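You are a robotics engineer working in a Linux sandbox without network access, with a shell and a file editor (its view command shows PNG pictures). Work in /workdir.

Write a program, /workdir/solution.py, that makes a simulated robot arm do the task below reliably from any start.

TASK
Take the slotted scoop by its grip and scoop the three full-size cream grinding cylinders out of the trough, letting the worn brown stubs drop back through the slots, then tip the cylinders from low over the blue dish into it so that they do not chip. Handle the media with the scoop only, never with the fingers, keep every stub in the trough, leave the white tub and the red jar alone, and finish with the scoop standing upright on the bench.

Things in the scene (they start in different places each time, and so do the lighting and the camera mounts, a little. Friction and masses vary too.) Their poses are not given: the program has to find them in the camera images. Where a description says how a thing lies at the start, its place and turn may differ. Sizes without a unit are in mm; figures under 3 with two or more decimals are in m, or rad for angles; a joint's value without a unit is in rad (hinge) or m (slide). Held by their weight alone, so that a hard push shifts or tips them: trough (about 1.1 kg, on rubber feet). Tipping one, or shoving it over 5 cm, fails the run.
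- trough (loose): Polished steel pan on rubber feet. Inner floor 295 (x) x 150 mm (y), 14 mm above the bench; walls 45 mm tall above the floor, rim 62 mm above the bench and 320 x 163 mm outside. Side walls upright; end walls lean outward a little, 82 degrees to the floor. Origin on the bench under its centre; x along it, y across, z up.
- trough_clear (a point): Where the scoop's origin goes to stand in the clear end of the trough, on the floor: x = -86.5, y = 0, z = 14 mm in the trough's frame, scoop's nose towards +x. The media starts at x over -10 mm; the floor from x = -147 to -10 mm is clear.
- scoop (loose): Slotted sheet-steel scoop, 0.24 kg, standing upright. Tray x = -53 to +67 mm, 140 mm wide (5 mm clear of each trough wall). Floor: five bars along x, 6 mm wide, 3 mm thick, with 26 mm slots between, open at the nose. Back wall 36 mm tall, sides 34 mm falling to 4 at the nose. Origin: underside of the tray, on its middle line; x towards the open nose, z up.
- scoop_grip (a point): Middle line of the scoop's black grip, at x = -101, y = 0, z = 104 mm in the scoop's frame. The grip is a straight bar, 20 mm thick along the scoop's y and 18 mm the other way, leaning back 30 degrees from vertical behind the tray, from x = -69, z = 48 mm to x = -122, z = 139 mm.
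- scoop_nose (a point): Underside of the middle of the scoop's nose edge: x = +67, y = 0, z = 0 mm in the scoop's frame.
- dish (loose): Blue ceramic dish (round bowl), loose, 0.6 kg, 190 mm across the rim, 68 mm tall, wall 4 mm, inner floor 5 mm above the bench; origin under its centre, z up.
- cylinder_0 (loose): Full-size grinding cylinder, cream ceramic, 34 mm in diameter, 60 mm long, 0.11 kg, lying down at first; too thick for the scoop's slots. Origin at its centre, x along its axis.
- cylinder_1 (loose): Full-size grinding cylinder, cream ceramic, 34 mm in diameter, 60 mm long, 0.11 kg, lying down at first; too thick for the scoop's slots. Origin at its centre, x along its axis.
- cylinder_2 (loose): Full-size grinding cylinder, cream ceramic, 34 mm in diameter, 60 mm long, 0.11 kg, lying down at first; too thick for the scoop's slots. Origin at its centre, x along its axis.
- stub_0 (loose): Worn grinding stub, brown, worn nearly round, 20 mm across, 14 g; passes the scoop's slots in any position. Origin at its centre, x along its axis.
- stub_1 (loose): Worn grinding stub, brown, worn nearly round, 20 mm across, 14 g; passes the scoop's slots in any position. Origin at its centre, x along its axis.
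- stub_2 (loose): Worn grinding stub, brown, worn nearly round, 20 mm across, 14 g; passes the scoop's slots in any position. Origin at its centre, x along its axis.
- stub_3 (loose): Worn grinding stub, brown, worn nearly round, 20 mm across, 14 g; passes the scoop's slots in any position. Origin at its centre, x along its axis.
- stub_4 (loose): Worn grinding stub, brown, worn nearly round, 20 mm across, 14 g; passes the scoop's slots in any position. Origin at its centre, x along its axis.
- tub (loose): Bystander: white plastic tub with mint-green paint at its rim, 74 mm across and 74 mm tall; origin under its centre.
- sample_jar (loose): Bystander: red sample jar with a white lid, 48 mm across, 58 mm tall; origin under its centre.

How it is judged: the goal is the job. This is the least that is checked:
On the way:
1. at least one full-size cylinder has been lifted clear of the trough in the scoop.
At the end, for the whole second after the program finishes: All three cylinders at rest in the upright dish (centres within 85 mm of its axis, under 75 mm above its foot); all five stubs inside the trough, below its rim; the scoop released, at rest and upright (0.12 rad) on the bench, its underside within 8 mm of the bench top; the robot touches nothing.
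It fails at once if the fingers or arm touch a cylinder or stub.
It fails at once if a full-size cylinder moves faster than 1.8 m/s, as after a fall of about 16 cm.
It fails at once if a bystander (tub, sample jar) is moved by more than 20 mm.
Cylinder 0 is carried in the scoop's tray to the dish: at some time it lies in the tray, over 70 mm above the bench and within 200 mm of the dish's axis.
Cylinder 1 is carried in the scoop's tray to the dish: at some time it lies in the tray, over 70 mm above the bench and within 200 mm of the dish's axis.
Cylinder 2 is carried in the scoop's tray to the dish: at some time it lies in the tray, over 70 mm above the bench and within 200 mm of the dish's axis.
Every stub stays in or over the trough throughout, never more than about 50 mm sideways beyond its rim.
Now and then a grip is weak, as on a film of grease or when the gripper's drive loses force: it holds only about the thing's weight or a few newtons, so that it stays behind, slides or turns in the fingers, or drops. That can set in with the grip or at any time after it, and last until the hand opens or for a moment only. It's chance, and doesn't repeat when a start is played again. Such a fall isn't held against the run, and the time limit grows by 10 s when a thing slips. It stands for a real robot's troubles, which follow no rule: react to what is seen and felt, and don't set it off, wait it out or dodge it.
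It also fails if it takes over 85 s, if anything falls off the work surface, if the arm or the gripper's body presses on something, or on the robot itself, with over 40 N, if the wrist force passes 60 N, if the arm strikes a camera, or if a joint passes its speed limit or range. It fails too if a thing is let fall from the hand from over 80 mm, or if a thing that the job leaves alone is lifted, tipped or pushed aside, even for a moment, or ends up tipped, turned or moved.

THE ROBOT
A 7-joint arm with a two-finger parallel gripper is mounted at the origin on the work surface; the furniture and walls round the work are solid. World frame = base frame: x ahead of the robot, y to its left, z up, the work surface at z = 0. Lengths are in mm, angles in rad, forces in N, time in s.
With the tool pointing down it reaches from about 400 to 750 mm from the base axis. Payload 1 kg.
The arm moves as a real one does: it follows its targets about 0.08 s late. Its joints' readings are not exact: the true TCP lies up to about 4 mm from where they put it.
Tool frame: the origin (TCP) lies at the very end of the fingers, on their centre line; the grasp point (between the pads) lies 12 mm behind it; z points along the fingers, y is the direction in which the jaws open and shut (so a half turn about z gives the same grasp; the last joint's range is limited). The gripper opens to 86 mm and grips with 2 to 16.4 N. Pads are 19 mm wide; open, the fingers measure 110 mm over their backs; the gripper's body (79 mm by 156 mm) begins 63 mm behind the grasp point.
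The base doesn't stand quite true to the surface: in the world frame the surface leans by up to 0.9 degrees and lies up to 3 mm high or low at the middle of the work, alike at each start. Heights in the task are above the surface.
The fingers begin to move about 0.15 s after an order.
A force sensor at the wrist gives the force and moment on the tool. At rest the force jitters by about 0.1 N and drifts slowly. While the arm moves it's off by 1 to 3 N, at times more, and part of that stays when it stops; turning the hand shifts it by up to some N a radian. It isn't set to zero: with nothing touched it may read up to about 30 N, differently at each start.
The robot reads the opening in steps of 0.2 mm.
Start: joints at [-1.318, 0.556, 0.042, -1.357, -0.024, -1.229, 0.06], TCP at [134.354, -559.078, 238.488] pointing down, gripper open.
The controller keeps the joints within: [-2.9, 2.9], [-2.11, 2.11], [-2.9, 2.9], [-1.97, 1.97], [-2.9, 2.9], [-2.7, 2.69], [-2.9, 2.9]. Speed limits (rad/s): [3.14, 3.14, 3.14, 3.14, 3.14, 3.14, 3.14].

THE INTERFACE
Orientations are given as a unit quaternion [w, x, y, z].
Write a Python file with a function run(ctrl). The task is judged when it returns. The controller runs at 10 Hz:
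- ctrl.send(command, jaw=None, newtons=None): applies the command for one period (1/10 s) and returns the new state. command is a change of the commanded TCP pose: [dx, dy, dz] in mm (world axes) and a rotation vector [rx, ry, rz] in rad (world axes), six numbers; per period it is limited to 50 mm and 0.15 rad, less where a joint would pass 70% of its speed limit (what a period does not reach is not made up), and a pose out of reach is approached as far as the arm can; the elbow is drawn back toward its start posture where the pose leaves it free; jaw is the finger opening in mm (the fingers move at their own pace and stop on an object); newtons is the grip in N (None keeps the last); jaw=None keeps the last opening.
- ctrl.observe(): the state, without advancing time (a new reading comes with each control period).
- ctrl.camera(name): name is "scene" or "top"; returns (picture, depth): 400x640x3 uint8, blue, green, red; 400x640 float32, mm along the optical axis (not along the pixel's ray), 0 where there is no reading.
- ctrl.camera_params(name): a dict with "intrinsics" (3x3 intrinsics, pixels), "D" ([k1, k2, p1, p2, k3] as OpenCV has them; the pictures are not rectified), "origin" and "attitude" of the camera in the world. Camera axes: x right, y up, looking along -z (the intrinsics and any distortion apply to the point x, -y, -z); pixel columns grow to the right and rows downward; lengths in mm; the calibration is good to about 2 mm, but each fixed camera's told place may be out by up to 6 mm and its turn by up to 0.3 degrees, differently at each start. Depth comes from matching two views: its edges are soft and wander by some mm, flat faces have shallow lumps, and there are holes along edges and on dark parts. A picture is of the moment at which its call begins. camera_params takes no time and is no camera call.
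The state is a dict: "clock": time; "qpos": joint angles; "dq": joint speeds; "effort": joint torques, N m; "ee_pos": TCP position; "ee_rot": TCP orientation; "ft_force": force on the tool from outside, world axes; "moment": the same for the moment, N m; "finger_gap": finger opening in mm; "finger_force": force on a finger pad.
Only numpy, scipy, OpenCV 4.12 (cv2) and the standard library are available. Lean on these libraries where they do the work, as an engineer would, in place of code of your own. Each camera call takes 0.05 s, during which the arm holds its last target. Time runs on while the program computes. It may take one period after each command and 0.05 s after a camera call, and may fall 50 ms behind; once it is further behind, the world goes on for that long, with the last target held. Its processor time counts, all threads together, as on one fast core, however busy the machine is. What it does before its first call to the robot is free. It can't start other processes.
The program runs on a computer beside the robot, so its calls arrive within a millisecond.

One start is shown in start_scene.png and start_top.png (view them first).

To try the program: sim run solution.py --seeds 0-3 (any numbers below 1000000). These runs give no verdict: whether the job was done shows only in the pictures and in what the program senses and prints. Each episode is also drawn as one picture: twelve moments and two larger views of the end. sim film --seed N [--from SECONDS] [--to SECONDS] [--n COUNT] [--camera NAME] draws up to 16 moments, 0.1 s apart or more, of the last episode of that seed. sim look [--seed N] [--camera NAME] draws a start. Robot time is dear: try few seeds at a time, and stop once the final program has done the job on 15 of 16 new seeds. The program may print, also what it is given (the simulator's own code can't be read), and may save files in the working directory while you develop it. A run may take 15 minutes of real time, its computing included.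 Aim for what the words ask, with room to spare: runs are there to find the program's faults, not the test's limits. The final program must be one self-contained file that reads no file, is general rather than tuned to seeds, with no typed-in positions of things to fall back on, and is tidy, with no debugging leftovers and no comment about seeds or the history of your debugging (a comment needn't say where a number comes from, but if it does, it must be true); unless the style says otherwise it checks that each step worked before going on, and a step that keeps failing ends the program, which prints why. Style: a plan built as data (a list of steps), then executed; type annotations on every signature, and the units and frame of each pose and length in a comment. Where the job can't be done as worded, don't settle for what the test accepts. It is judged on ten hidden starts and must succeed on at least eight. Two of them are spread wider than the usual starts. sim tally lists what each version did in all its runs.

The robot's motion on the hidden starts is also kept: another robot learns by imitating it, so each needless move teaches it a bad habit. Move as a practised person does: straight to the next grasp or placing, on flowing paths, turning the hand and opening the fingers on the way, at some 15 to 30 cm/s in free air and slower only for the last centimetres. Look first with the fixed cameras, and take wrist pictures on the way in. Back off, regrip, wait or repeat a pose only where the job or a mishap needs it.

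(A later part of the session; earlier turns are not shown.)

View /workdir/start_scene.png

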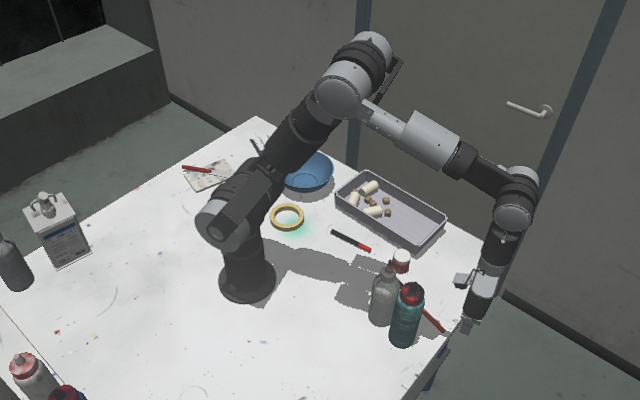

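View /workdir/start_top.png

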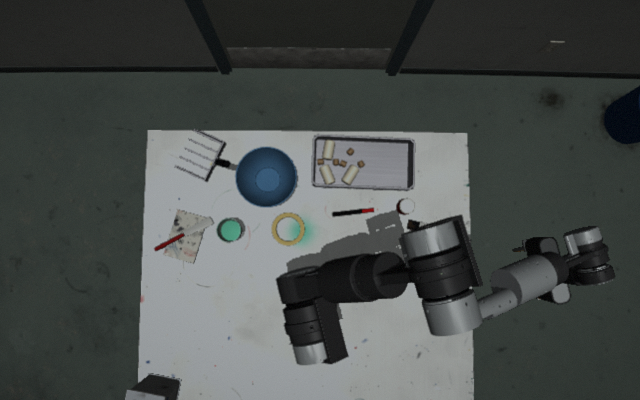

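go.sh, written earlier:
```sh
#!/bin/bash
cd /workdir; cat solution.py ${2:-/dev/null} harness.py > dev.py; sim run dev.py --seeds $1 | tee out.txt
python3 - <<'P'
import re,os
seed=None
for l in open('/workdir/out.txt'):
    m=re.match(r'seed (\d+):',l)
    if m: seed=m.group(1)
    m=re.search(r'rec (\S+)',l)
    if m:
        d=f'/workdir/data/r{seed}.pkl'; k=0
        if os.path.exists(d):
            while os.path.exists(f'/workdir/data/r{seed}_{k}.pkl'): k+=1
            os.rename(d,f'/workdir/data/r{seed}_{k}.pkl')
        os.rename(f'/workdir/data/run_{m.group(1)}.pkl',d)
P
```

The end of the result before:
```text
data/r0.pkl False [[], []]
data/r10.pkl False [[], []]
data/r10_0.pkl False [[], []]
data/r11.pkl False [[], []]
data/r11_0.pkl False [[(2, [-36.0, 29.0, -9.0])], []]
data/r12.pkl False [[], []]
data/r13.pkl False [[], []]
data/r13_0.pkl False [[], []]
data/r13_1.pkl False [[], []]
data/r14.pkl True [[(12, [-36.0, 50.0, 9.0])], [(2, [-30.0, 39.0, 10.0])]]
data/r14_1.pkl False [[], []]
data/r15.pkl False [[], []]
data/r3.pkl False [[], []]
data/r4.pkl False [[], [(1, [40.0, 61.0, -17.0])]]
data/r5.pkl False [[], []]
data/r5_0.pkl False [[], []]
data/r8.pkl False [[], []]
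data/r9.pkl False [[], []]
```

```bash
cd /workdir && cat -n solution.py
```

```bash
cd /workdir && cat go.sh harness.py show.py; sim tally; ls
```

```text
     1	"""Scoop the full-size grinding cylinders out of the trough and tip them into the dish.
     2	
     3	The jaws close on the front and back of the scoop's grip, with the fingers along it, so that
     4	the overhanging load bears against the pads' faces and does not hang on their friction.
     5	
     6	Units: mm, rad, s, N, N m. A Pose is a 4 x 4 rigid transform with its translation in mm.
     7	Frames:
     8	  bench   the robot's world frame levelled on the bench top (z = 0); used unless one is named
     9	  trough  on the bench under its centre, x towards the media
    10	  scoop   on the underside of the tray, x towards the nose; a positive pitch is nose down
    11	  nose    the scoop frame moved to the middle of the nose edge
    12	  dish    on the bench under its centre, x along the scoop's heading while it tips
    13	  tool    at the TCP, z along the fingers, y along the jaws' travel
    14	"""
    15	from __future__ import annotations
    16	
    17	import itertools
    18	from collections import Counter, deque
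    19	from dataclasses import dataclass
    20	from typing import Any, Callable, Sequence
    21	
    22	import cv2
    23	import numpy as np
    24	from numpy.linalg import inv, norm
    25	from scipy import ndimage, optimize
    26	from scipy.spatial import cKDTree
    27	from scipy.spatial.transform import Rotation, Slerp
    28	
    29	Array = np.ndarray
    30	Pose = np.ndarray
    31	
    32	
    33	class Failed(Exception):
    34	    """A step did not work; the plan is taken up again from what is still to do."""
    35	
    36	
    37	class Slipped(Failed):
    38	    """The scoop is no longer where the hand believes it to be."""
    39	
    40	
    41	# ---------------------------------------------------------------------------- geometry
    42	
    43	def rigid(rot: Rotation, pos: Any) -> Pose:
    44	    """Pose, or stack of poses, from a rotation and a position (mm)."""
    45	    matrix = rot.as_matrix()
    46	    T = np.zeros(matrix.shape[:-2] + (4, 4))
    47	    T[..., :3, :3], T[..., :3, 3], T[..., 3, 3] = matrix, pos, 1
    48	    return T
    49	
    50	
    51	def pose(pos: Any = (0, 0, 0), yaw: float = 0.0, pitch: float = 0.0, roll: float = 0.0) -> Pose:
    52	    """Pose from a position (mm) and turns (rad) about z, then y, then x."""
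    53	    return rigid(Rotation.from_euler("ZYX", [yaw, pitch, roll]), pos)
    54	
    55	
    56	def raised(T: Pose, dz: float) -> Pose:
    57	    """T moved up by dz (mm)."""
    58	    return pose((0, 0, dz)) @ T
    59	
    60	
    61	def apply(T: Pose, points: Any) -> Array:
    62	    """Points (mm) given in T's frame, expressed in its parent frame."""
    63	    return np.asarray(points, float) @ T[:3, :3].T + T[:3, 3]
    64	
    65	
    66	def heading(T: Pose) -> float:
    67	    """Yaw (rad) of T, taken from its y axis so that it holds at any pitch."""
    68	    return float(np.arctan2(-T[0, 1], T[1, 1]))
    69	
    70	
    71	def twist(a: Pose, b: Pose) -> Array:
    72	    """Shift (mm) and rotation vector (rad) from a to b, in their parent's axes."""
    73	    return np.r_[b[:3, 3] - a[:3, 3], Rotation.from_matrix(b[:3, :3] @ a[:3, :3].T).as_rotvec()]
    74	
    75	
    76	def grid(*axes: Sequence[float]) -> Array:
    77	    """Every combination of the values along the axes, one to a row."""
    78	    return np.array(list(itertools.product(*axes)), float)
    79	
    80	
    81	@dataclass(frozen=True)
    82	class Box:
    83	    """Axis-aligned volume (mm) in the frame named where it is defined."""
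    84	    x: tuple[float, float]
    85	    y: tuple[float, float]
    86	    z: tuple[float, float]
    87	
    88	    def holds(self, points: Array) -> Array:
    89	        low, high = np.transpose([self.x, self.y, self.z])
    90	        return np.all((points > low) & (points < high), axis=-1)
    91	
    92	
    93	@dataclass(frozen=True)
    94	class Part:
    95	    """A flat face or a line of a thing, as the cameras see it."""
    96	    corners: Array  # mm, the thing's own frame
    97	    radius: float   # mm by which its outline is grown
    98	    weight: float   # positive if darker than its surroundings, negative if brighter
    99	
   100	
   101	# ---------------------------------------------------------------------------- the things
   102	
   103	# Scoop frame, mm; GRIP_DOWN is the unit vector down the grip.
   104	NOSE = pose((67, 0, 0))
   105	GRIP_TOP, GRIP_FOOT = np.array([-122.0, 0, 139]), np.array([-69.0, 0, 48])
   106	GRIP_MIDDLE = (GRIP_TOP + GRIP_FOOT) / 2
   107	GRIP_DOWN = np.array([0.5, 0, -np.sqrt(0.75)])
   108	UNDERSIDE = np.vstack([np.linspace((67, 0, 0), (-53, 0, 0), 25),
   109	                       np.linspace((-77, 0, 43), (-130, 0, 134), 10)])
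   110	FOOTPRINT = np.vstack([grid(np.linspace(-53, 67, 9), np.linspace(-70, 70, 11), [0]),
   111	                       grid(np.linspace(-110, -65, 4), [0], [0])])
   112	SCOOP_BULK = Box((-150, 85), (-88, 88), (-20, 200))
   113	TRAY_CYLINDERS = Box((-38, 67), (-54, 54), (20, 48))
   114	TRAY_LOAD = Box((-42, 70), (-58, 58), (-8, 60))
   115	TRAY_STUBS = Box((-55, 70), (-70, 70), (-22, 55))
   116	SCOOP_PARTS = [
   117	    Part(np.array([GRIP_TOP + 3 * GRIP_DOWN, GRIP_FOOT]), 9.5, 3.0),
   118	    Part(np.array([(-51.5, y, z) for y, z in ((-70, 1), (70, 1), (70, 35), (-70, 35))]), 1.5, 1.0),
   119	    *[Part(np.array([(x, y, z) for x, z in ((-53, 1), (-53, 33), (66, 3), (66, 1))]), 1.5, 1.0)
   120	      for y in (-68.5, 68.5)],
   121	    *[Part(np.array([(-50, y, 1.5), (67, y, 1.5)]), 3.0, 1.0) for y in (-32, 0, 32)],
   122	]
   123	
   124	# Trough frame, mm.
   125	FLOOR_Z, RIM_Z, END_X = 14.0, 62.0, 147.5
   126	ENTRY_X = -18.0  # where the nose goes down, short of the media
   127	TROUGH_INSIDE = Box((-150, 150), (-75, 75), (0, RIM_Z))
   128	TROUGH_CYLINDERS = Box((-137, 137), (-60, 60), (36, 58))
   129	RIM_PARTS = [
   130	    *[Part(np.array([(-140, y, 60), (140, y, 60)]), 2.6, -1.0) for y in (-78.3, 78.3)],
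   131	    *[Part(np.array([(x, -64, 60), (x, 64, 60)]), 2.6, -1.0) for x in (-157, 157)],
   132	]
   133	
   134	# Dish frame, mm.
   135	DISH_RIM_Z, DISH_RIM_RADIUS = 67.0, 92.0
   136	DISH_INSIDE = Box((-52, 52), (-52, 52), (15, 70))
   137	
   138	CYLINDER_PIXELS = 35  # fewest depth pixels taken for a cylinder
   139	
   140	
   141	# ---------------------------------------------------------------------------- cameras
   142	
   143	class Camera:
   144	    """A fixed camera and its latest picture, rectified. pose: z forward, y down."""
   145	
   146	    def __init__(self, ctrl: Any, name: str) -> None:
   147	        params = ctrl.camera_params(name)
   148	        self.ctrl, self.name = ctrl, name
   149	        self.K = np.asarray(params["intrinsics"], float)
   150	        self.maps = cv2.initUndistortRectifyMap(self.K, np.asarray(params["D"], float), None,
   151	                                                self.K, (640, 400), cv2.CV_32FC1)
   152	        told = rigid(Rotation.from_quat(params["attitude"], scalar_first=True), params["origin"])
   153	        self.pose = told @ np.diag([1.0, -1.0, -1.0, 1.0])
   154	        self.look()
   155	
   156	    def look(self) -> None:
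   157	        picture, depth = self.ctrl.camera(self.name)
   158	        self.bgr = cv2.remap(picture, *self.maps, cv2.INTER_CUBIC)
   159	        self.depth = cv2.remap(np.where(depth > 0, depth, np.float32("nan")), *self.maps,
   160	                               cv2.INTER_NEAREST, borderValue=np.nan)
   161	        grey = cv2.cvtColor(self.bgr, cv2.COLOR_BGR2GRAY).astype(np.float32)
   162	        self.grey = cv2.GaussianBlur(grey, (0, 0), 0.6)
   163	
   164	    def project(self, points: Array) -> Array:
   165	        """Pixels (column, row) of points (mm)."""
   166	        seen = (points - self.pose[:3, 3]) @ (self.pose[:3, :3] @ self.K.T)
   167	        return seen[..., :2] / seen[..., 2:]
   168	
   169	    def rays(self, pixels: Any) -> Array:
   170	        """Directions of pixels, scaled to unit depth."""
   171	        M = self.pose[:3, :3] @ inv(self.K)
   172	        return np.asarray(pixels, float) @ M[:, :2].T + M[:, 2]
   173	
   174	    def at_height(self, pixels: Any, z: Any) -> Array:
   175	        """Points (mm) where the pixels' rays are z (mm) above the bench."""
   176	        rays = self.rays(pixels)
   177	        return self.pose[:3, 3] + rays * (z - self.pose[2, 3]) / rays[..., 2:]
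   178	
   179	    def cloud(self, window: tuple[slice, slice] = np.s_[0:400, 0:640]) -> Array:
   180	        """Measured point (mm) of each pixel in the window, NaN where there is none."""
   181	        rows, columns = np.mgrid[window]
   182	        rays = self.rays(np.stack([columns, rows], -1))
   183	        return self.pose[:3, 3] + rays * self.depth[window][..., None]
   184	
   185	    def around(self, T: Pose, box: Box) -> tuple[tuple[slice, slice], Array]:
   186	        """The picture window that covers a box in T's frame, and its points (mm) in that frame."""
   187	        corners = self.project(apply(T, grid(box.x, box.y, box.z)))
   188	        left, top = np.clip(corners.min(0), 0, (638, 398)).astype(int)
   189	        right, bottom = np.clip(corners.max(0), 0, (638, 398)).astype(int) + 2
   190	        window = np.s_[top:bottom, left:right]
   191	        return window, apply(inv(T), self.cloud(window))
   192	
   193	    def points_in(self, T: Pose, box: Box) -> Array:
   194	        """Measured points (mm, T's frame) inside a box in T's frame."""
   195	        _, points = self.around(T, box)
   196	        return points[box.holds(points)]
   197	
   198	    def brown(self, window: tuple[slice, slice]) -> Array:
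   199	        """Mask of the stubs' colour, balanced on the window's darker half, which is steel."""
   200	        b, g, r = np.log(cv2.GaussianBlur(self.bgr[window].astype(np.float32), (0, 0), 0.6) + 3).T
   201	        warmth, grey = (2 * r - g - b).T, self.grey[window]
   202	        return warmth - np.median(warmth[grey <= np.median(grey)]) > 0.37
   203	
   204	    def contrast(self, poses: Array, parts: Sequence[Part], reach: float) -> Array:
   205	        """For each pose, how well (-1 to 1) the picture steps in brightness over the parts'
   206	        outlines, sampled reach (pixels) to either side of them."""
   207	        score, total = np.zeros(len(poses)), np.zeros(len(poses))
   208	        for part in parts:
   209	            corners = part.corners @ poses[:, :3, :3].transpose(0, 2, 1) + poses[:, None, :3, 3]
   210	            pixels = self.project(corners)
   211	            edges = np.roll(pixels, -1, axis=1) - pixels
   212	            lengths = norm(edges, axis=2) + 1e-6
   213	            normals = edges[..., ::-1] * (1, -1) / lengths[..., None]
   214	            normals[np.sum(pixels * normals * lengths[..., None], axis=(1, 2)) < -1e-3] *= -1
   215	            scale = self.K[0, 0] / ((corners - self.pose[:3, 3]) @ self.pose[:3, 2])
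   216	            count = int(np.ptp(part.corners, axis=0).max() / 8)
   217	            along = (np.arange(count)[:, None] + 0.5) / count
   218	            outline = (pixels + normals * part.radius * scale[..., None])[:, :, None] \
   219	                + along * edges[:, :, None]
   220	            outer, inner = (
   221	                cv2.remap(self.grey, (outline + side * normals[:, :, None]).astype(np.float32)
   222	                          .reshape(len(poses), -1, 2), None, cv2.INTER_LINEAR)
   223	                for side in (reach, -reach))
   224	            steps = np.tanh(4 * (outer - inner) / (outer + inner + 20)).reshape(*lengths.shape, -1)
   225	            score += part.weight * np.sum(steps.mean(2) * lengths, axis=1)
   226	            total += abs(part.weight) * lengths.sum(1)
   227	        return score / total
   228	
   229	
   230	# ---------------------------------------------------------------------------- finding things
   231	
   232	WORK_MIDDLE = 450.0  # mm ahead of the base: where the bench's height is referred to
   233	PLANAR_STEPS = grid(*[np.linspace(-1, 1, 5)] * 3)
   234	
   235	
   236	def bench_plane(cam: Camera) -> Array:
   237	    """Slopes along x and y, and height (mm) at WORK_MIDDLE, of the bench in the world frame."""
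   238	    points = cam.cloud(np.s_[0:400:4, 0:640:4]).reshape(-1, 3) - (WORK_MIDDLE, 0, 0)
   239	    points = points[(np.abs(points[:, 2]) < 20) & (norm(points, axis=1) < 800)]
   240	    for _ in range(5):
   241	        terms = np.c_[points[:, :2], np.ones(len(points))]
   242	        plane = np.linalg.lstsq(terms, points[:, 2], rcond=None)[0]
   243	        miss = points[:, 2] - terms @ plane
   244	        points = points[np.abs(miss) < max(2 * miss.std(), 4)]
   245	    return plane
   246	
   247	
   248	def bench_pose(plane: Array) -> Pose:
   249	    """The bench frame in the world frame, for a result of bench_plane."""
   250	    return pose((WORK_MIDDLE, 0, plane[2]), pitch=-plane[0], roll=plane[1]) @ pose((-WORK_MIDDLE, 0, 0))
   251	
   252	
   253	def fit_upright(cam: Camera, T: Pose, parts: Sequence[Part], shift: float,
   254	                turn: float) -> tuple[Pose, float]:
   255	    """Best pose, and its contrast, within about shift (mm) and turn (rad) of T on its plane."""
   256	    for shrink in 0.55 ** np.arange(6):
   257	        steps = PLANAR_STEPS * (shift, shift, turn) * shrink
   258	        poses = rigid(Rotation.from_euler("z", heading(T) + steps[:, 2:]), T[:3, 3] + steps * (1, 1, 0))
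   259	        scores = cam.contrast(poses, parts, max(0.8, shift * shrink / 6))
   260	        T = poses[scores.argmax()]
   261	    return T, float(scores.max())
   262	
   263	
   264	def fit_trough(cam: Camera, trough: Pose) -> tuple[Pose, float]:
   265	    """Fit the bright rim, and the dark inner walls that face the camera, near a guessed pose."""
   266	    eye = apply(inv(trough), cam.pose[:3, 3])  # mm, trough frame
   267	    parts = list(RIM_PARTS)
   268	    for s in (-1, 1):
   269	        if s * eye[1] < -100:
   270	            side = [(x, s * 75, z) for x, z in ((-135, 14), (135, 14), (135, 58), (-135, 58))]
   271	            parts.append(Part(np.array(side), 0.0, 0.5))
   272	        if s * eye[0] < 100:
   273	            end = [(s * x, y, z) for x, y, z in ((147.5, -62, 14), (147.5, 62, 14),
   274	                                                 (153.8, 62, 58), (153.8, -62, 58))]
   275	            parts.append(Part(np.array(end), 0.0, 0.5))
   276	    guesses = trough @ rigid(Rotation.identity(121), grid(*[np.linspace(-15, 15, 11)] * 2, [0]))
   277	    return fit_upright(cam, guesses[cam.contrast(guesses, parts, 1.0).argmax()], parts, 5, 0.04)
   278	
   279	
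   280	def find_trough(cam: Camera, cloud: Array) -> Pose:
   281	    """The trough: a low plateau of its size in the depth, its +x end the one with the stubs."""
   282	    cell = 6.0  # mm
   283	    xs, ys = np.arange(0, 780, cell), np.arange(-720, 720, cell)
   284	    plan = np.stack([*np.meshgrid(xs, ys), np.full((len(ys), len(xs)), 45.0)], -1)
< truncated lines 285-789 >
...f.scoop, self.held_scoop)[:3]) < 10
   790	        return self.must_enter() and on_bench and self.lean > self.lean_limit()
   791	
   792	    def straighten(self) -> None:
   793	        """Turn the scoop on the bench to where the arm can hold it straight, and shift the grip."""
   794	        arm, limit = self.arm, min(self.lean_limit(), 0.1)
   795	        straight = grip_pose(limit - 0.02)
   796	
   797	        def suits(place: Pose) -> bool:
   798	            return reachable(place @ straight)
   799	
   800	        place = self.standing_place(self.scoop, suits)
   801	        if place is None:
   802	            return
   803	        arm.move(self.nose, [Leg(raised(self.scoop @ NOSE, 10), 70), Leg(raised(place @ NOSE, 10), 150, 0.7),
   804	                             Leg(raised(place @ NOSE, 6), 28)])
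   805	        self.stand(place)
   806	        self.home = place
   807	        self.open_jaws(JAW_EASED)
   808	        self.lean = least_lean(place, limit)
   809	        arm.move(crossing, [Leg(place @ grip_pose(self.lean) @ crossing(), 50, 0.7)], settle=True)
   810	        arm.wait(1)
   811	        self.close_jaws()
   812	
   813	    def enter(self) -> None:
   814	        """Carry the scoop over the trough and lower its nose until it touches the floor."""
   815	        arm, x = self.arm, self.entry_x
   816	        pitch = max(self.pitch_needed(x, z, 0.16) for z in (FLOOR_Z, RIM_Z, CARRY_Z))
   817	        if norm(self.nose_in_trough[:2] - (x, 0)) > 25:
   818	            arm.move(self.nose, self.rise(CARRY_Z, 0.0) + [Leg(self.in_lane(x, CARRY_Z, pitch), 260)])
   819	        arm.move(self.nose, [Leg(self.in_lane(x, RIM_Z + 2, pitch), 55)])
   820	        rest = arm.wrench[1]
   821	        # The moment shows a touch more cleanly than the force; its lever is from sensor to nose.
   822	        lever = (self.in_lane(x, 0, pitch)[:3, 3]
   823	                 - apply(self.in_lane(x, 0, pitch) @ inv(self.nose()), SENSOR)) @ self.trough[:3, :3] / 1000  # m
   824	        force_rest = arm.wrench[0, 2]
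   825	
   826	        def touches() -> bool:
   827	            pitching = (arm.wrench[1] - rest) @ self.trough[:3, 1]
   828	            return pitching < -max(1.1 * lever[0], 0.16) or arm.wrench[0, 2] - force_rest > 4.5
   829	
   830	        descent = [Leg(self.in_lane(x, RIM_Z - 10, pitch), 45), Leg(self.in_lane(x + 2, FLOOR_Z + 8, pitch), 65),
   831	                   Leg(self.in_lane(x + 2, FLOOR_Z - 12, pitch), 20)]
   832	        if not arm.move(self.nose, descent, touches, settle=True):
   833	            raise Slipped("the nose did not meet the trough's floor")
   834	        z = self.nose_in_trough[2]
   835	        if z < FLOOR_Z + 9:
   836	            self.floor_z, self.in_trough = z + 1, True
   837	            return
   838	        # The moments tell which side has caught on the rim, if either has.
   839	        mx, my, mz = (arm.wrench[1] - rest) @ self.trough[:3, :3]
   840	        up, across = -my / lever[0], mz / lever[0]  # N
   841	        away = 0.07 * across - (mx - lever[1] * up + lever[2] * across)  # N m
   842	        arm.move(self.nose, [Leg(self.in_lane(x, RIM_Z + 14, pitch), 90)])
   843	        if abs(away) < 0.02 * up or abs(self.lane_y) > 10:
   844	            raise Slipped("the scoop landed short of the trough's floor")
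   845	        self.lane_y += 4.5 * np.sign(away)
   846	        raise Failed("the scoop caught on the trough's rim")
   847	
   848	    def sweep(self) -> None:
   849	        """Push the nose along the floor to the end wall, which drives the media onto the tray."""
   850	        arm, rest = self.arm, self.arm.wrench[0]
   851	        self.loaded = False
   852	        track = deque([self.nose_in_trough[0]], 2)  # mm
   853	
   854	        def stalled() -> bool:
   855	            track.append(self.nose_in_trough[0])
   856	            push = (rest - arm.wrench[0]) @ self.trough[:3, 0]  # N
   857	            return push > 9 or (push > 4.5 and track[1] - track[0] < 1 and track[1] > start + 5)
   858	
   859	        for _ in range(3):
   860	            start = self.nose_in_trough[0]
   861	            legs = [Leg(self.in_lane(x, self.floor_z, self.pitch_needed(x, self.floor_z, 0.12 - x / 2000)), 95, 0.5)
   862	                    for x in np.arange(END_X - 22, start + 15, -30)[::-1]]
   863	            legs.append(Leg(self.in_lane(END_X + 18, self.floor_z, 0.05), 30))
   864	            if not arm.move(self.nose, legs, stalled, settle=True):
   865	                raise Slipped("the nose did not meet the end wall")
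   866	            self.wall_x = self.nose_in_trough[0]
   867	            if self.wall_x > END_X - 11:
   868	                return
   869	            # Something is jammed ahead of the nose: ease off so that it can roll aside.
   870	            x = self.wall_x - 14
   871	            arm.move(self.nose, [Leg(self.in_lane(x, self.floor_z, self.pitch_needed(x, self.floor_z, 0.1)), 60)],
   872	                     settle=True)
   873	
   874	    def lift(self) -> None:
   875	        """Rock the tray back on its heel so that the load rolls in, level it clear of the floor
   876	        so that pinched stubs drop, and raise it. Till then the end wall guards the nose."""
   877	        x, z = self.wall_x - 2, self.floor_z
   878	        self.loaded, self.sifted = True, False
   879	        self.arm.move(self.nose, [Leg(self.in_lane(x, z + 2, 0.0), 40, 0.4),
   880	                                  Leg(self.in_lane(x + 5, z + 51, -0.42), 80, 0.6),
   881	                                  Leg(self.in_lane(x + 5, z + 55, -0.42), 20),
   882	                                  Leg(self.in_lane(x + 3, z + 33, 0.0), 60, 0.65),
   883	                                  Leg(self.in_lane(x + 3, z + 30, 0.02), 10),
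   884	                                  Leg(self.in_lane(x + 5, z + 64, LOADED_PITCH), 80, 0.65),
   885	                                  Leg(self.in_lane(x, LOADED_Z, LOADED_PITCH), 120)])
   886	        self.in_trough = False
   887	
   888	    def sift(self) -> None:
   889	        """Check over the trough that the tray holds a load and no stub; rock out any stub."""
   890	        arm = self.arm
   891	        x, y, _ = self.nose_in_trough
   892	        if x > END_X + 30 or abs(y) > 50:
   893	            self.sifted = True
   894	            return
   895	        arm.move(self.nose, self.rise(LOADED_Z, LOADED_PITCH))
   896	        for rocks in range(3):
   897	            if rocks:
   898	                sway = [Leg(self.in_lane(END_X - 50, CARRY_Z, 0.0, roll), 100, 0.7) for roll in (0.14, -0.14, 0.14)]
   899	                arm.move(self.nose, sway + [Leg(self.in_lane(END_X - 10, LOADED_Z, LOADED_PITCH), 100, 0.6)])
   900	            arm.wait(2)
   901	            self.look()
   902	            scoop = self.held_scoop
   903	            if not any(len(cam.points_in(scoop, TRAY_LOAD)) > CYLINDER_PIXELS for cam in self.cams):
   904	                self.loaded = False
   905	                raise Failed("the tray came up empty")
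   906	            if not carries_stub(self.cams, scoop):
   907	                self.sifted = True
   908	                return
   909	        arm.move(self.nose, [Leg(self.in_lane(70, RIM_Z + 18, 0.0), 100, 0.5), Leg(self.in_lane(50, 40, 0.3), 60, 0.5),
   910	                             Leg(self.in_lane(15, 45, 0.85), 60, 0.6), Leg(self.in_lane(0, CARRY_Z, 0.85), 100)],
   911	                 settle=True)
   912	        self.loaded = False
   913	        self.count_trough()
   914	        raise Failed("a stub would not drop, so the load was tipped back")
   915	
   916	    def tip(self) -> None:
   917	        """Carry the load to the dish, and tip it in with the nose down inside the rim."""
   918	        arm = self.arm
   919	        for turn in np.arange(0, 1.2, 0.04):
   920	            dish = pose(self.dish, heading(self.trough) + turn)
   921	            legs = [Leg(dish @ pose((-25, 0, LOADED_Z - 4), pitch=LOADED_PITCH), 220, 0.5),
   922	                    Leg(dish @ pose((-8, 0, 84), pitch=0.0), 110, 0.6),
   923	                    Leg(dish @ pose((-2, 0, 64), pitch=0.3), 60, 0.4),
   924	                    Leg(dish @ pose((-12, 0, 56), pitch=0.85), 60, 0.6)]
   925	            if all(reachable(leg.to @ inv(self.nose())) for leg in legs):
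   926	                break
   927	        arm.move(self.nose, self.rise(LOADED_Z, LOADED_PITCH) + legs)
   928	        arm.wait(2)
   929	        self.count_trough()
   930	        arm.move(self.nose, [Leg(dish @ pose((-25, 0, CARRY_Z), pitch=0.8), 130)])
   931	        self.loaded = False
   932	        if self.cylinders_left:
   933	            raise Failed("a cylinder is still in the trough")
   934	
   935	    def count_trough(self) -> None:
   936	        """See from above whether cylinders are left, and if so where the nose must go down."""
   937	        self.top.look()
   938	        left = self.top.points_in(self.trough, TROUGH_CYLINDERS)
   939	        self.cylinders_left = len(left) > CYLINDER_PIXELS
   940	        if self.cylinders_left:
   941	            self.entry_x = float(np.clip(np.percentile(left[:, 0], 3) - 22, -110, ENTRY_X))
   942	            trough, score = fit_trough(self.top, self.trough)
   943	            if score > 0.25:
   944	                self.trough = trough
   945	
   946	    def park(self) -> None:
   947	        """Stand the scoop on the bench where it came from, and let go."""
   948	        grip = grip_pose(self.lean)
   949	
   950	        def suits(place: Pose) -> bool:
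   951	            return reachable(place @ grip)
   952	
   953	        place = self.home if suits(self.home) else self.standing_place(self.home, suits)
   954	        if place is None:
   955	            raise Failed("there is no free place within reach for the scoop")
   956	        nose = place @ NOSE
   957	        self.arm.move(self.nose, self.rise(CARRY_Z, 0.0) + [Leg(raised(nose, CARRY_Z - 5), 250, 1.0),
   958	                                                            Leg(raised(nose, 16), 150), Leg(raised(nose, 8), 28)])
   959	        self.stand(place)
   960	        self.open_jaws(JAW_OPEN)
   961	        self.withdraw()
   962	        self.parked = True
   963	
   964	    def inspect(self) -> None:
   965	        """Check that the scoop stands empty, and that the dish holds the load at rest."""
   966	        self.look()
   967	        if max(fit_upright(cam, self.scoop, SCOOP_PARTS, 12, 0.1)[1] for cam in self.cams) < 0.15:
   968	            raise Slipped("the scoop is not standing where it was put")
   969	        if len(self.top.points_in(self.scoop, TRAY_CYLINDERS)) > CYLINDER_PIXELS:
   970	            self.loaded, self.parked = True, False
   971	            raise Failed("a cylinder is still in the tray")
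   972	        if self.map.shows_stray(self.top, self.scoop):
   973	            raise Failed("a cylinder lies on the bench, where the scoop cannot take it up")
   974	        views = [cam.around(pose(self.dish), DISH_INSIDE) for cam in self.cams]
   975	        loads = [DISH_INSIDE.holds(points) & (blue_mask(cam.bgr[window]) == 0)
   976	                 for cam, (window, points) in zip(self.cams, views)]
   977	        best = int(np.argmax([load.sum() for load in loads]))
   978	        cam, window, load = self.cams[best], views[best][0], loads[best]
   979	        if load.sum() < CYLINDER_PIXELS:
   980	            raise Failed("no cylinder can be seen in the dish")
   981	        for _ in range(15):
   982	            before = cam.grey[window][load]
   983	            self.arm.wait(3)
   984	            cam.look()
   985	            if np.sum(np.abs(cam.grey[window][load] - before) > 25) < 4:
   986	                return
   987	        raise Failed("the cylinders are still rolling")
   988	
   989	    # ---- when each step is due
   990	
   991	    def must_survey(self) -> bool:
   992	        return self.map is None
   993	
   994	    def must_recover(self) -> bool:
   995	        return self.lost
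   996	
   997	    def must_grasp(self) -> bool:
   998	        return not self.arm.holding and not self.parked
   999	
  1000	    def must_enter(self) -> bool:
  1001	        return self.cylinders_left and not self.in_trough and not self.loaded
  1002	
  1003	    def must_sweep(self) -> bool:
  1004	        return self.in_trough
  1005	
  1006	    def must_sift(self) -> bool:
  1007	        return self.loaded and not self.sifted
  1008	
  1009	    def must_tip(self) -> bool:
  1010	        return self.loaded
  1011	
  1012	    def must_park(self) -> bool:
  1013	        return not self.parked
  1014	
  1015	    def must_inspect(self) -> bool:
  1016	        return self.parked
  1017	
  1018	
  1019	# ---------------------------------------------------------------------------- the plan
  1020	
  1021	@dataclass(frozen=True)
  1022	class Step:
  1023	    name: str
  1024	    due: Callable[[Job], bool]
  1025	    action: Callable[[Job], None]
  1026	    tries: int  # failures after which the program gives up
  1027	
  1028	
  1029	PLAN = [
  1030	    Step("survey the bench", Job.must_survey, Job.survey, 1),
  1031	    Step("recover the scoop", Job.must_recover, Job.recover, 3),
  1032	    Step("grasp the scoop", Job.must_grasp, Job.grasp, 4),
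  1033	    Step("straighten the grip", Job.grip_is_awkward, Job.straighten, 3),
  1034	    Step("enter the trough", Job.must_enter, Job.enter, 6),
  1035	    Step("sweep to the end wall", Job.must_sweep, Job.sweep, 3),
  1036	    Step("lift the load", Job.must_sweep, Job.lift, 3),
  1037	    Step("sift out the stubs", Job.must_sift, Job.sift, 3),
  1038	    Step("tip into the dish", Job.must_tip, Job.tip, 4),
  1039	    Step("park the scoop", Job.must_park, Job.park, 3),
  1040	    Step("inspect the result", Job.must_inspect, Job.inspect, 2),
  1041	]
  1042	
  1043	
  1044	def execute(plan: Sequence[Step], job: Job) -> None:
  1045	    """Run the steps that are due, going back to the top of the plan after each failure."""
  1046	    failures: Counter[str] = Counter()
  1047	    while True:
  1048	        for step in plan:
  1049	            try:
  1050	                if step.due(job):
  1051	                    step.action(job)
  1052	            except Failed as why:
  1053	                job.lost |= isinstance(why, Slipped)
  1054	                failures[step.name] += 1
  1055	                print(f"{job.arm.state['clock']:.1f} s, {step.name}: {why}")
  1056	                if failures[step.name] >= step.tries:
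  1057	                    print(f"Giving up: could not {step.name}.")
  1058	                    return
  1059	                break
  1060	        else:
  1061	            print("Done: the load is in the dish and the scoop stands on the bench.")
  1062	            return
  1063	
  1064	
  1065	def run(ctrl: Any) -> None:
  1066	    cv2.setNumThreads(1)
  1067	    execute(PLAN, Job(ctrl))
```

```text
#!/bin/bash
cd /workdir; cat solution.py ${2:-/dev/null} harness.py > dev.py; sim run dev.py --seeds $1 > out.txt; grep -v "drawn\|printed" out.txt | sed "s/(forces.*limit)//"
python3 - <<'P'
import re,os
seed=None
for l in open('/workdir/out.txt'):
    m=re.match(r'seed (\d+):',l)
    if m: seed=m.group(1)
    m=re.search(r'rec (\S+)',l)
    if m:
        d=f'/workdir/data/r{seed}.pkl'; k=0
        if os.path.exists(d):
            while os.path.exists(f'/workdir/data/r{seed}_{k}.pkl'): k+=1
            os.rename(d,f'/workdir/data/r{seed}_{k}.pkl')
        os.rename(f'/workdir/data/run_{m.group(1)}.pkl',d)
P

# ---- development harness ----
import pickle as _pickle, sys as _sys, time as _time, traceback as _tb
_run = run
import functools
_grip=functools.lru_cache(None)(grip_pose)
class _Rec:
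    def __init__(s, c): s.c=c; s.log=[]; s.pics=[]; s.job=None; s.params={}
    def _tag(s):
        f=_sys._getframe(2); names=[]
        while f:
            o=f.f_locals.get('self')
            if isinstance(o,Job): names.append(f.f_code.co_name); s.job=o
            f=f.f_back
        return '/'.join(names[::-1])
    def _info(s):
        j=s.job
        if j is None or not hasattr(j,'lean'): return {}
        return dict({k:np.array(v) for k,v in vars(j).items() if isinstance(v,(np.ndarray,float))},grip=_grip(j.lean),nose=inv(_grip(j.lean))@NOSE)
    def send(s,cmd,jaw=None,newtons=None):
        st=s.c.send(cmd,jaw,newtons); s.log.append((s._tag(),np.array(cmd),dict(st),s._info())); return st
    def observe(s): return s.c.observe()
    def camera_params(s,n): s.params[n]=s.c.camera_params(n); return s.params[n]
    def camera(s,n):
        st=dict(s.c.observe()); r=s.c.camera(n); s.pics.append((s._tag(),n,st,r,s._info())); return r
def run(ctrl):
    r=_Rec(ctrl)
    try: _run(r)
    except Exception: print(_tb.format_exc())
    j=r.job; o=r.params['top']['origin']; key='%d_%d_%d'%tuple(o*10)
    for n in('top','scene'): r.pics.append(('final',n,dict(ctrl.observe()),ctrl.camera(n),r._info()))
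    _pickle.dump(dict(log=r.log,pics=r.pics,params=r.params,bench=j.arm.bench,cams={'top':j.top.pose,'scene':j.side.pose}),open(f'data/run_{key}.pkl','wb'))
    f=np.array([l[2]['finger_gap'] for l in r.log]); ff=np.array([l[2]['finger_force'] for l in r.log]); q=np.array([l[2]['qpos'] for l in r.log])
    print('lean %.2f floor %.1f wall %.1f lane %.1f'%(j.lean,j.floor_z,j.wall_x,j.lane_y),end=' ')
    if (ff>1).any(): print('rec',key,'gap %.1f..%.1f'%(f[ff>1].min(),f[ff>1].max()),'q4 %.2f..%.2f q7 %.2f..%.2f q3 %.2f..%.2f'%(q[:,3].min(),q[:,3].max(),q[:,6].min(),q[:,6].max(),q[:,2].min(),q[:,2].max()))
    else: print('rec',key)
import pickle,sys
from solution import *
np.set_printoptions(precision=2,suppress=True,linewidth=220)
def load(s): return pickle.load(open(f'data/r{s}.pkl','rb'))
def tcp(d,s): return inv(d['bench'])@rigid(Rotation.from_quat(s['ee_rot'],scalar_first=True),s['ee_pos'])
class Fake:
    def __init__(s,d,r): s.d=d; s.r=r
    def camera_params(s,n): return s.d['params'][n]
    def camera(s,n): return s.r
def cam_of(d,p):
    c=Camera(Fake(d,p[3]),p[1]); c.pose=d['cams'][p[1]]; return c
def draw(view,T,parts,im,k,col=(0,0,255)):
    for p in parts:
        uv=(view.project(apply(T,p.corners))+.5)*k-.5
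        cv2.polylines(im,[(uv*16).astype(np.int32)],True,col,1,cv2.LINE_AA,4)
def table(s,t0=0,t1=99):
    d=load(s)
    for tag,cmd,st,i in d['log']:
        if t0<=st['clock']<=t1 and 'nose' in i:
            T=i['trough']; N=inv(T)@tcp(d,st)@i['nose']; e=Rotation.from_matrix(N[:3,:3]).as_euler('ZYX')
            print(f"{st['clock']:.2f} {tag[-12:]:12}",N[:3,3].round(1),e,'F',(st['ft_force']@T[:3,:3]).round(1),'M',st['moment']@T[:3,:3],round(st['finger_gap'],1),round(st['finger_force'],1))
def sheet(seeds,out='m.png',skip=2,overlay=False,cols=8,only=None):
    tiles=[]
    for s in seeds:
        d=load(s)
        for p in d['pics'][skip:]:
            if only and not any(o in p[0] for o in only): continue
            c=cam_of(d,p); i=p[4]; k=3
            S=tcp(d,p[2])@inv(i['grip']) if 'grip' in i else np.eye(4)
            im=cv2.resize(c.bgr,None,fx=k,fy=k,interpolation=cv2.INTER_CUBIC)
            if overlay: draw(c,S,SCOOP_PARTS,im,k)
            if p[0]=='final':
                if p[1]=='scene': continue
                u=c.project(np.array([450,20,0.]))*k; im=cv2.getRectSubPix(im,(1080,390),tuple(map(float,u))); im=cv2.resize(im,(720,260)); im=np.pad(im,((0,40),(0,0),(0,0))); cv2.putText(im,f'{s} final',(5,290),0,.6,(0,255,255),2); tiles+=[im[:,:360],im[:,360:]]; continue
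            u=c.project(apply(S,[10,0,20]))*k; im=cv2.getRectSubPix(im,(360,300),tuple(map(float,u)))
            cv2.putText(im,f"{s} {p[0][-14:]} {p[2]['clock']:.1f}",(5,20),0,.6,(0,255,255),2); tiles.append(im)
    while len(tiles)%cols: tiles.append(tiles[0]*0)
    cv2.imwrite(out,np.vstack([np.hstack(tiles[i:i+cols]) for i in range(0,len(tiles),cols)]))
version 1, probe.py: 8 runs, on seeds 0-7; peak wrist force 0 N, highest fall 0 mm, largest shift of a thing to be left alone 0 mm
version 2, exp.py: 1 runs, on seeds 0; peak wrist force 5 N, highest fall 0 mm, largest shift of a thing to be left alone 0 mm
version 3, exp.py: 1 runs, on seeds 0; peak wrist force 12 N, highest fall 0 mm, largest shift of a thing to be left alone 0 mm
version 4, dev.py: 11 runs, on seeds 3-5,8-15; peak wrist force 12 N, highest fall 44 mm, largest shift of a thing to be left alone 0 mm
version 5, dev.py: 4 runs, on seeds 5,11,13-14; peak wrist force 13 N, highest fall 36 mm, largest shift of a thing to be left alone 0 mm
version 6, dev.py: 4 runs, on seeds 0,10,13-14; peak wrist force 10 N, highest fall 61 mm, largest shift of a thing to be left alone 0 mm
The program as it stands hasn't run.
data
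dev.py
exp.py
exp_body.py
go.sh
harness.py
kin.py
lib.py
m.png
m2.png
out.txt
pics
probe.py
scene.png
show.py
solution.py
start_scene.png
start_top.png
t1.py
t10.py
t11.py
t2.py
t3.py
t4.py
t5.py
t6.py
t7.py
t8.py
t9.py
top.png
v1.py
vis.py
```

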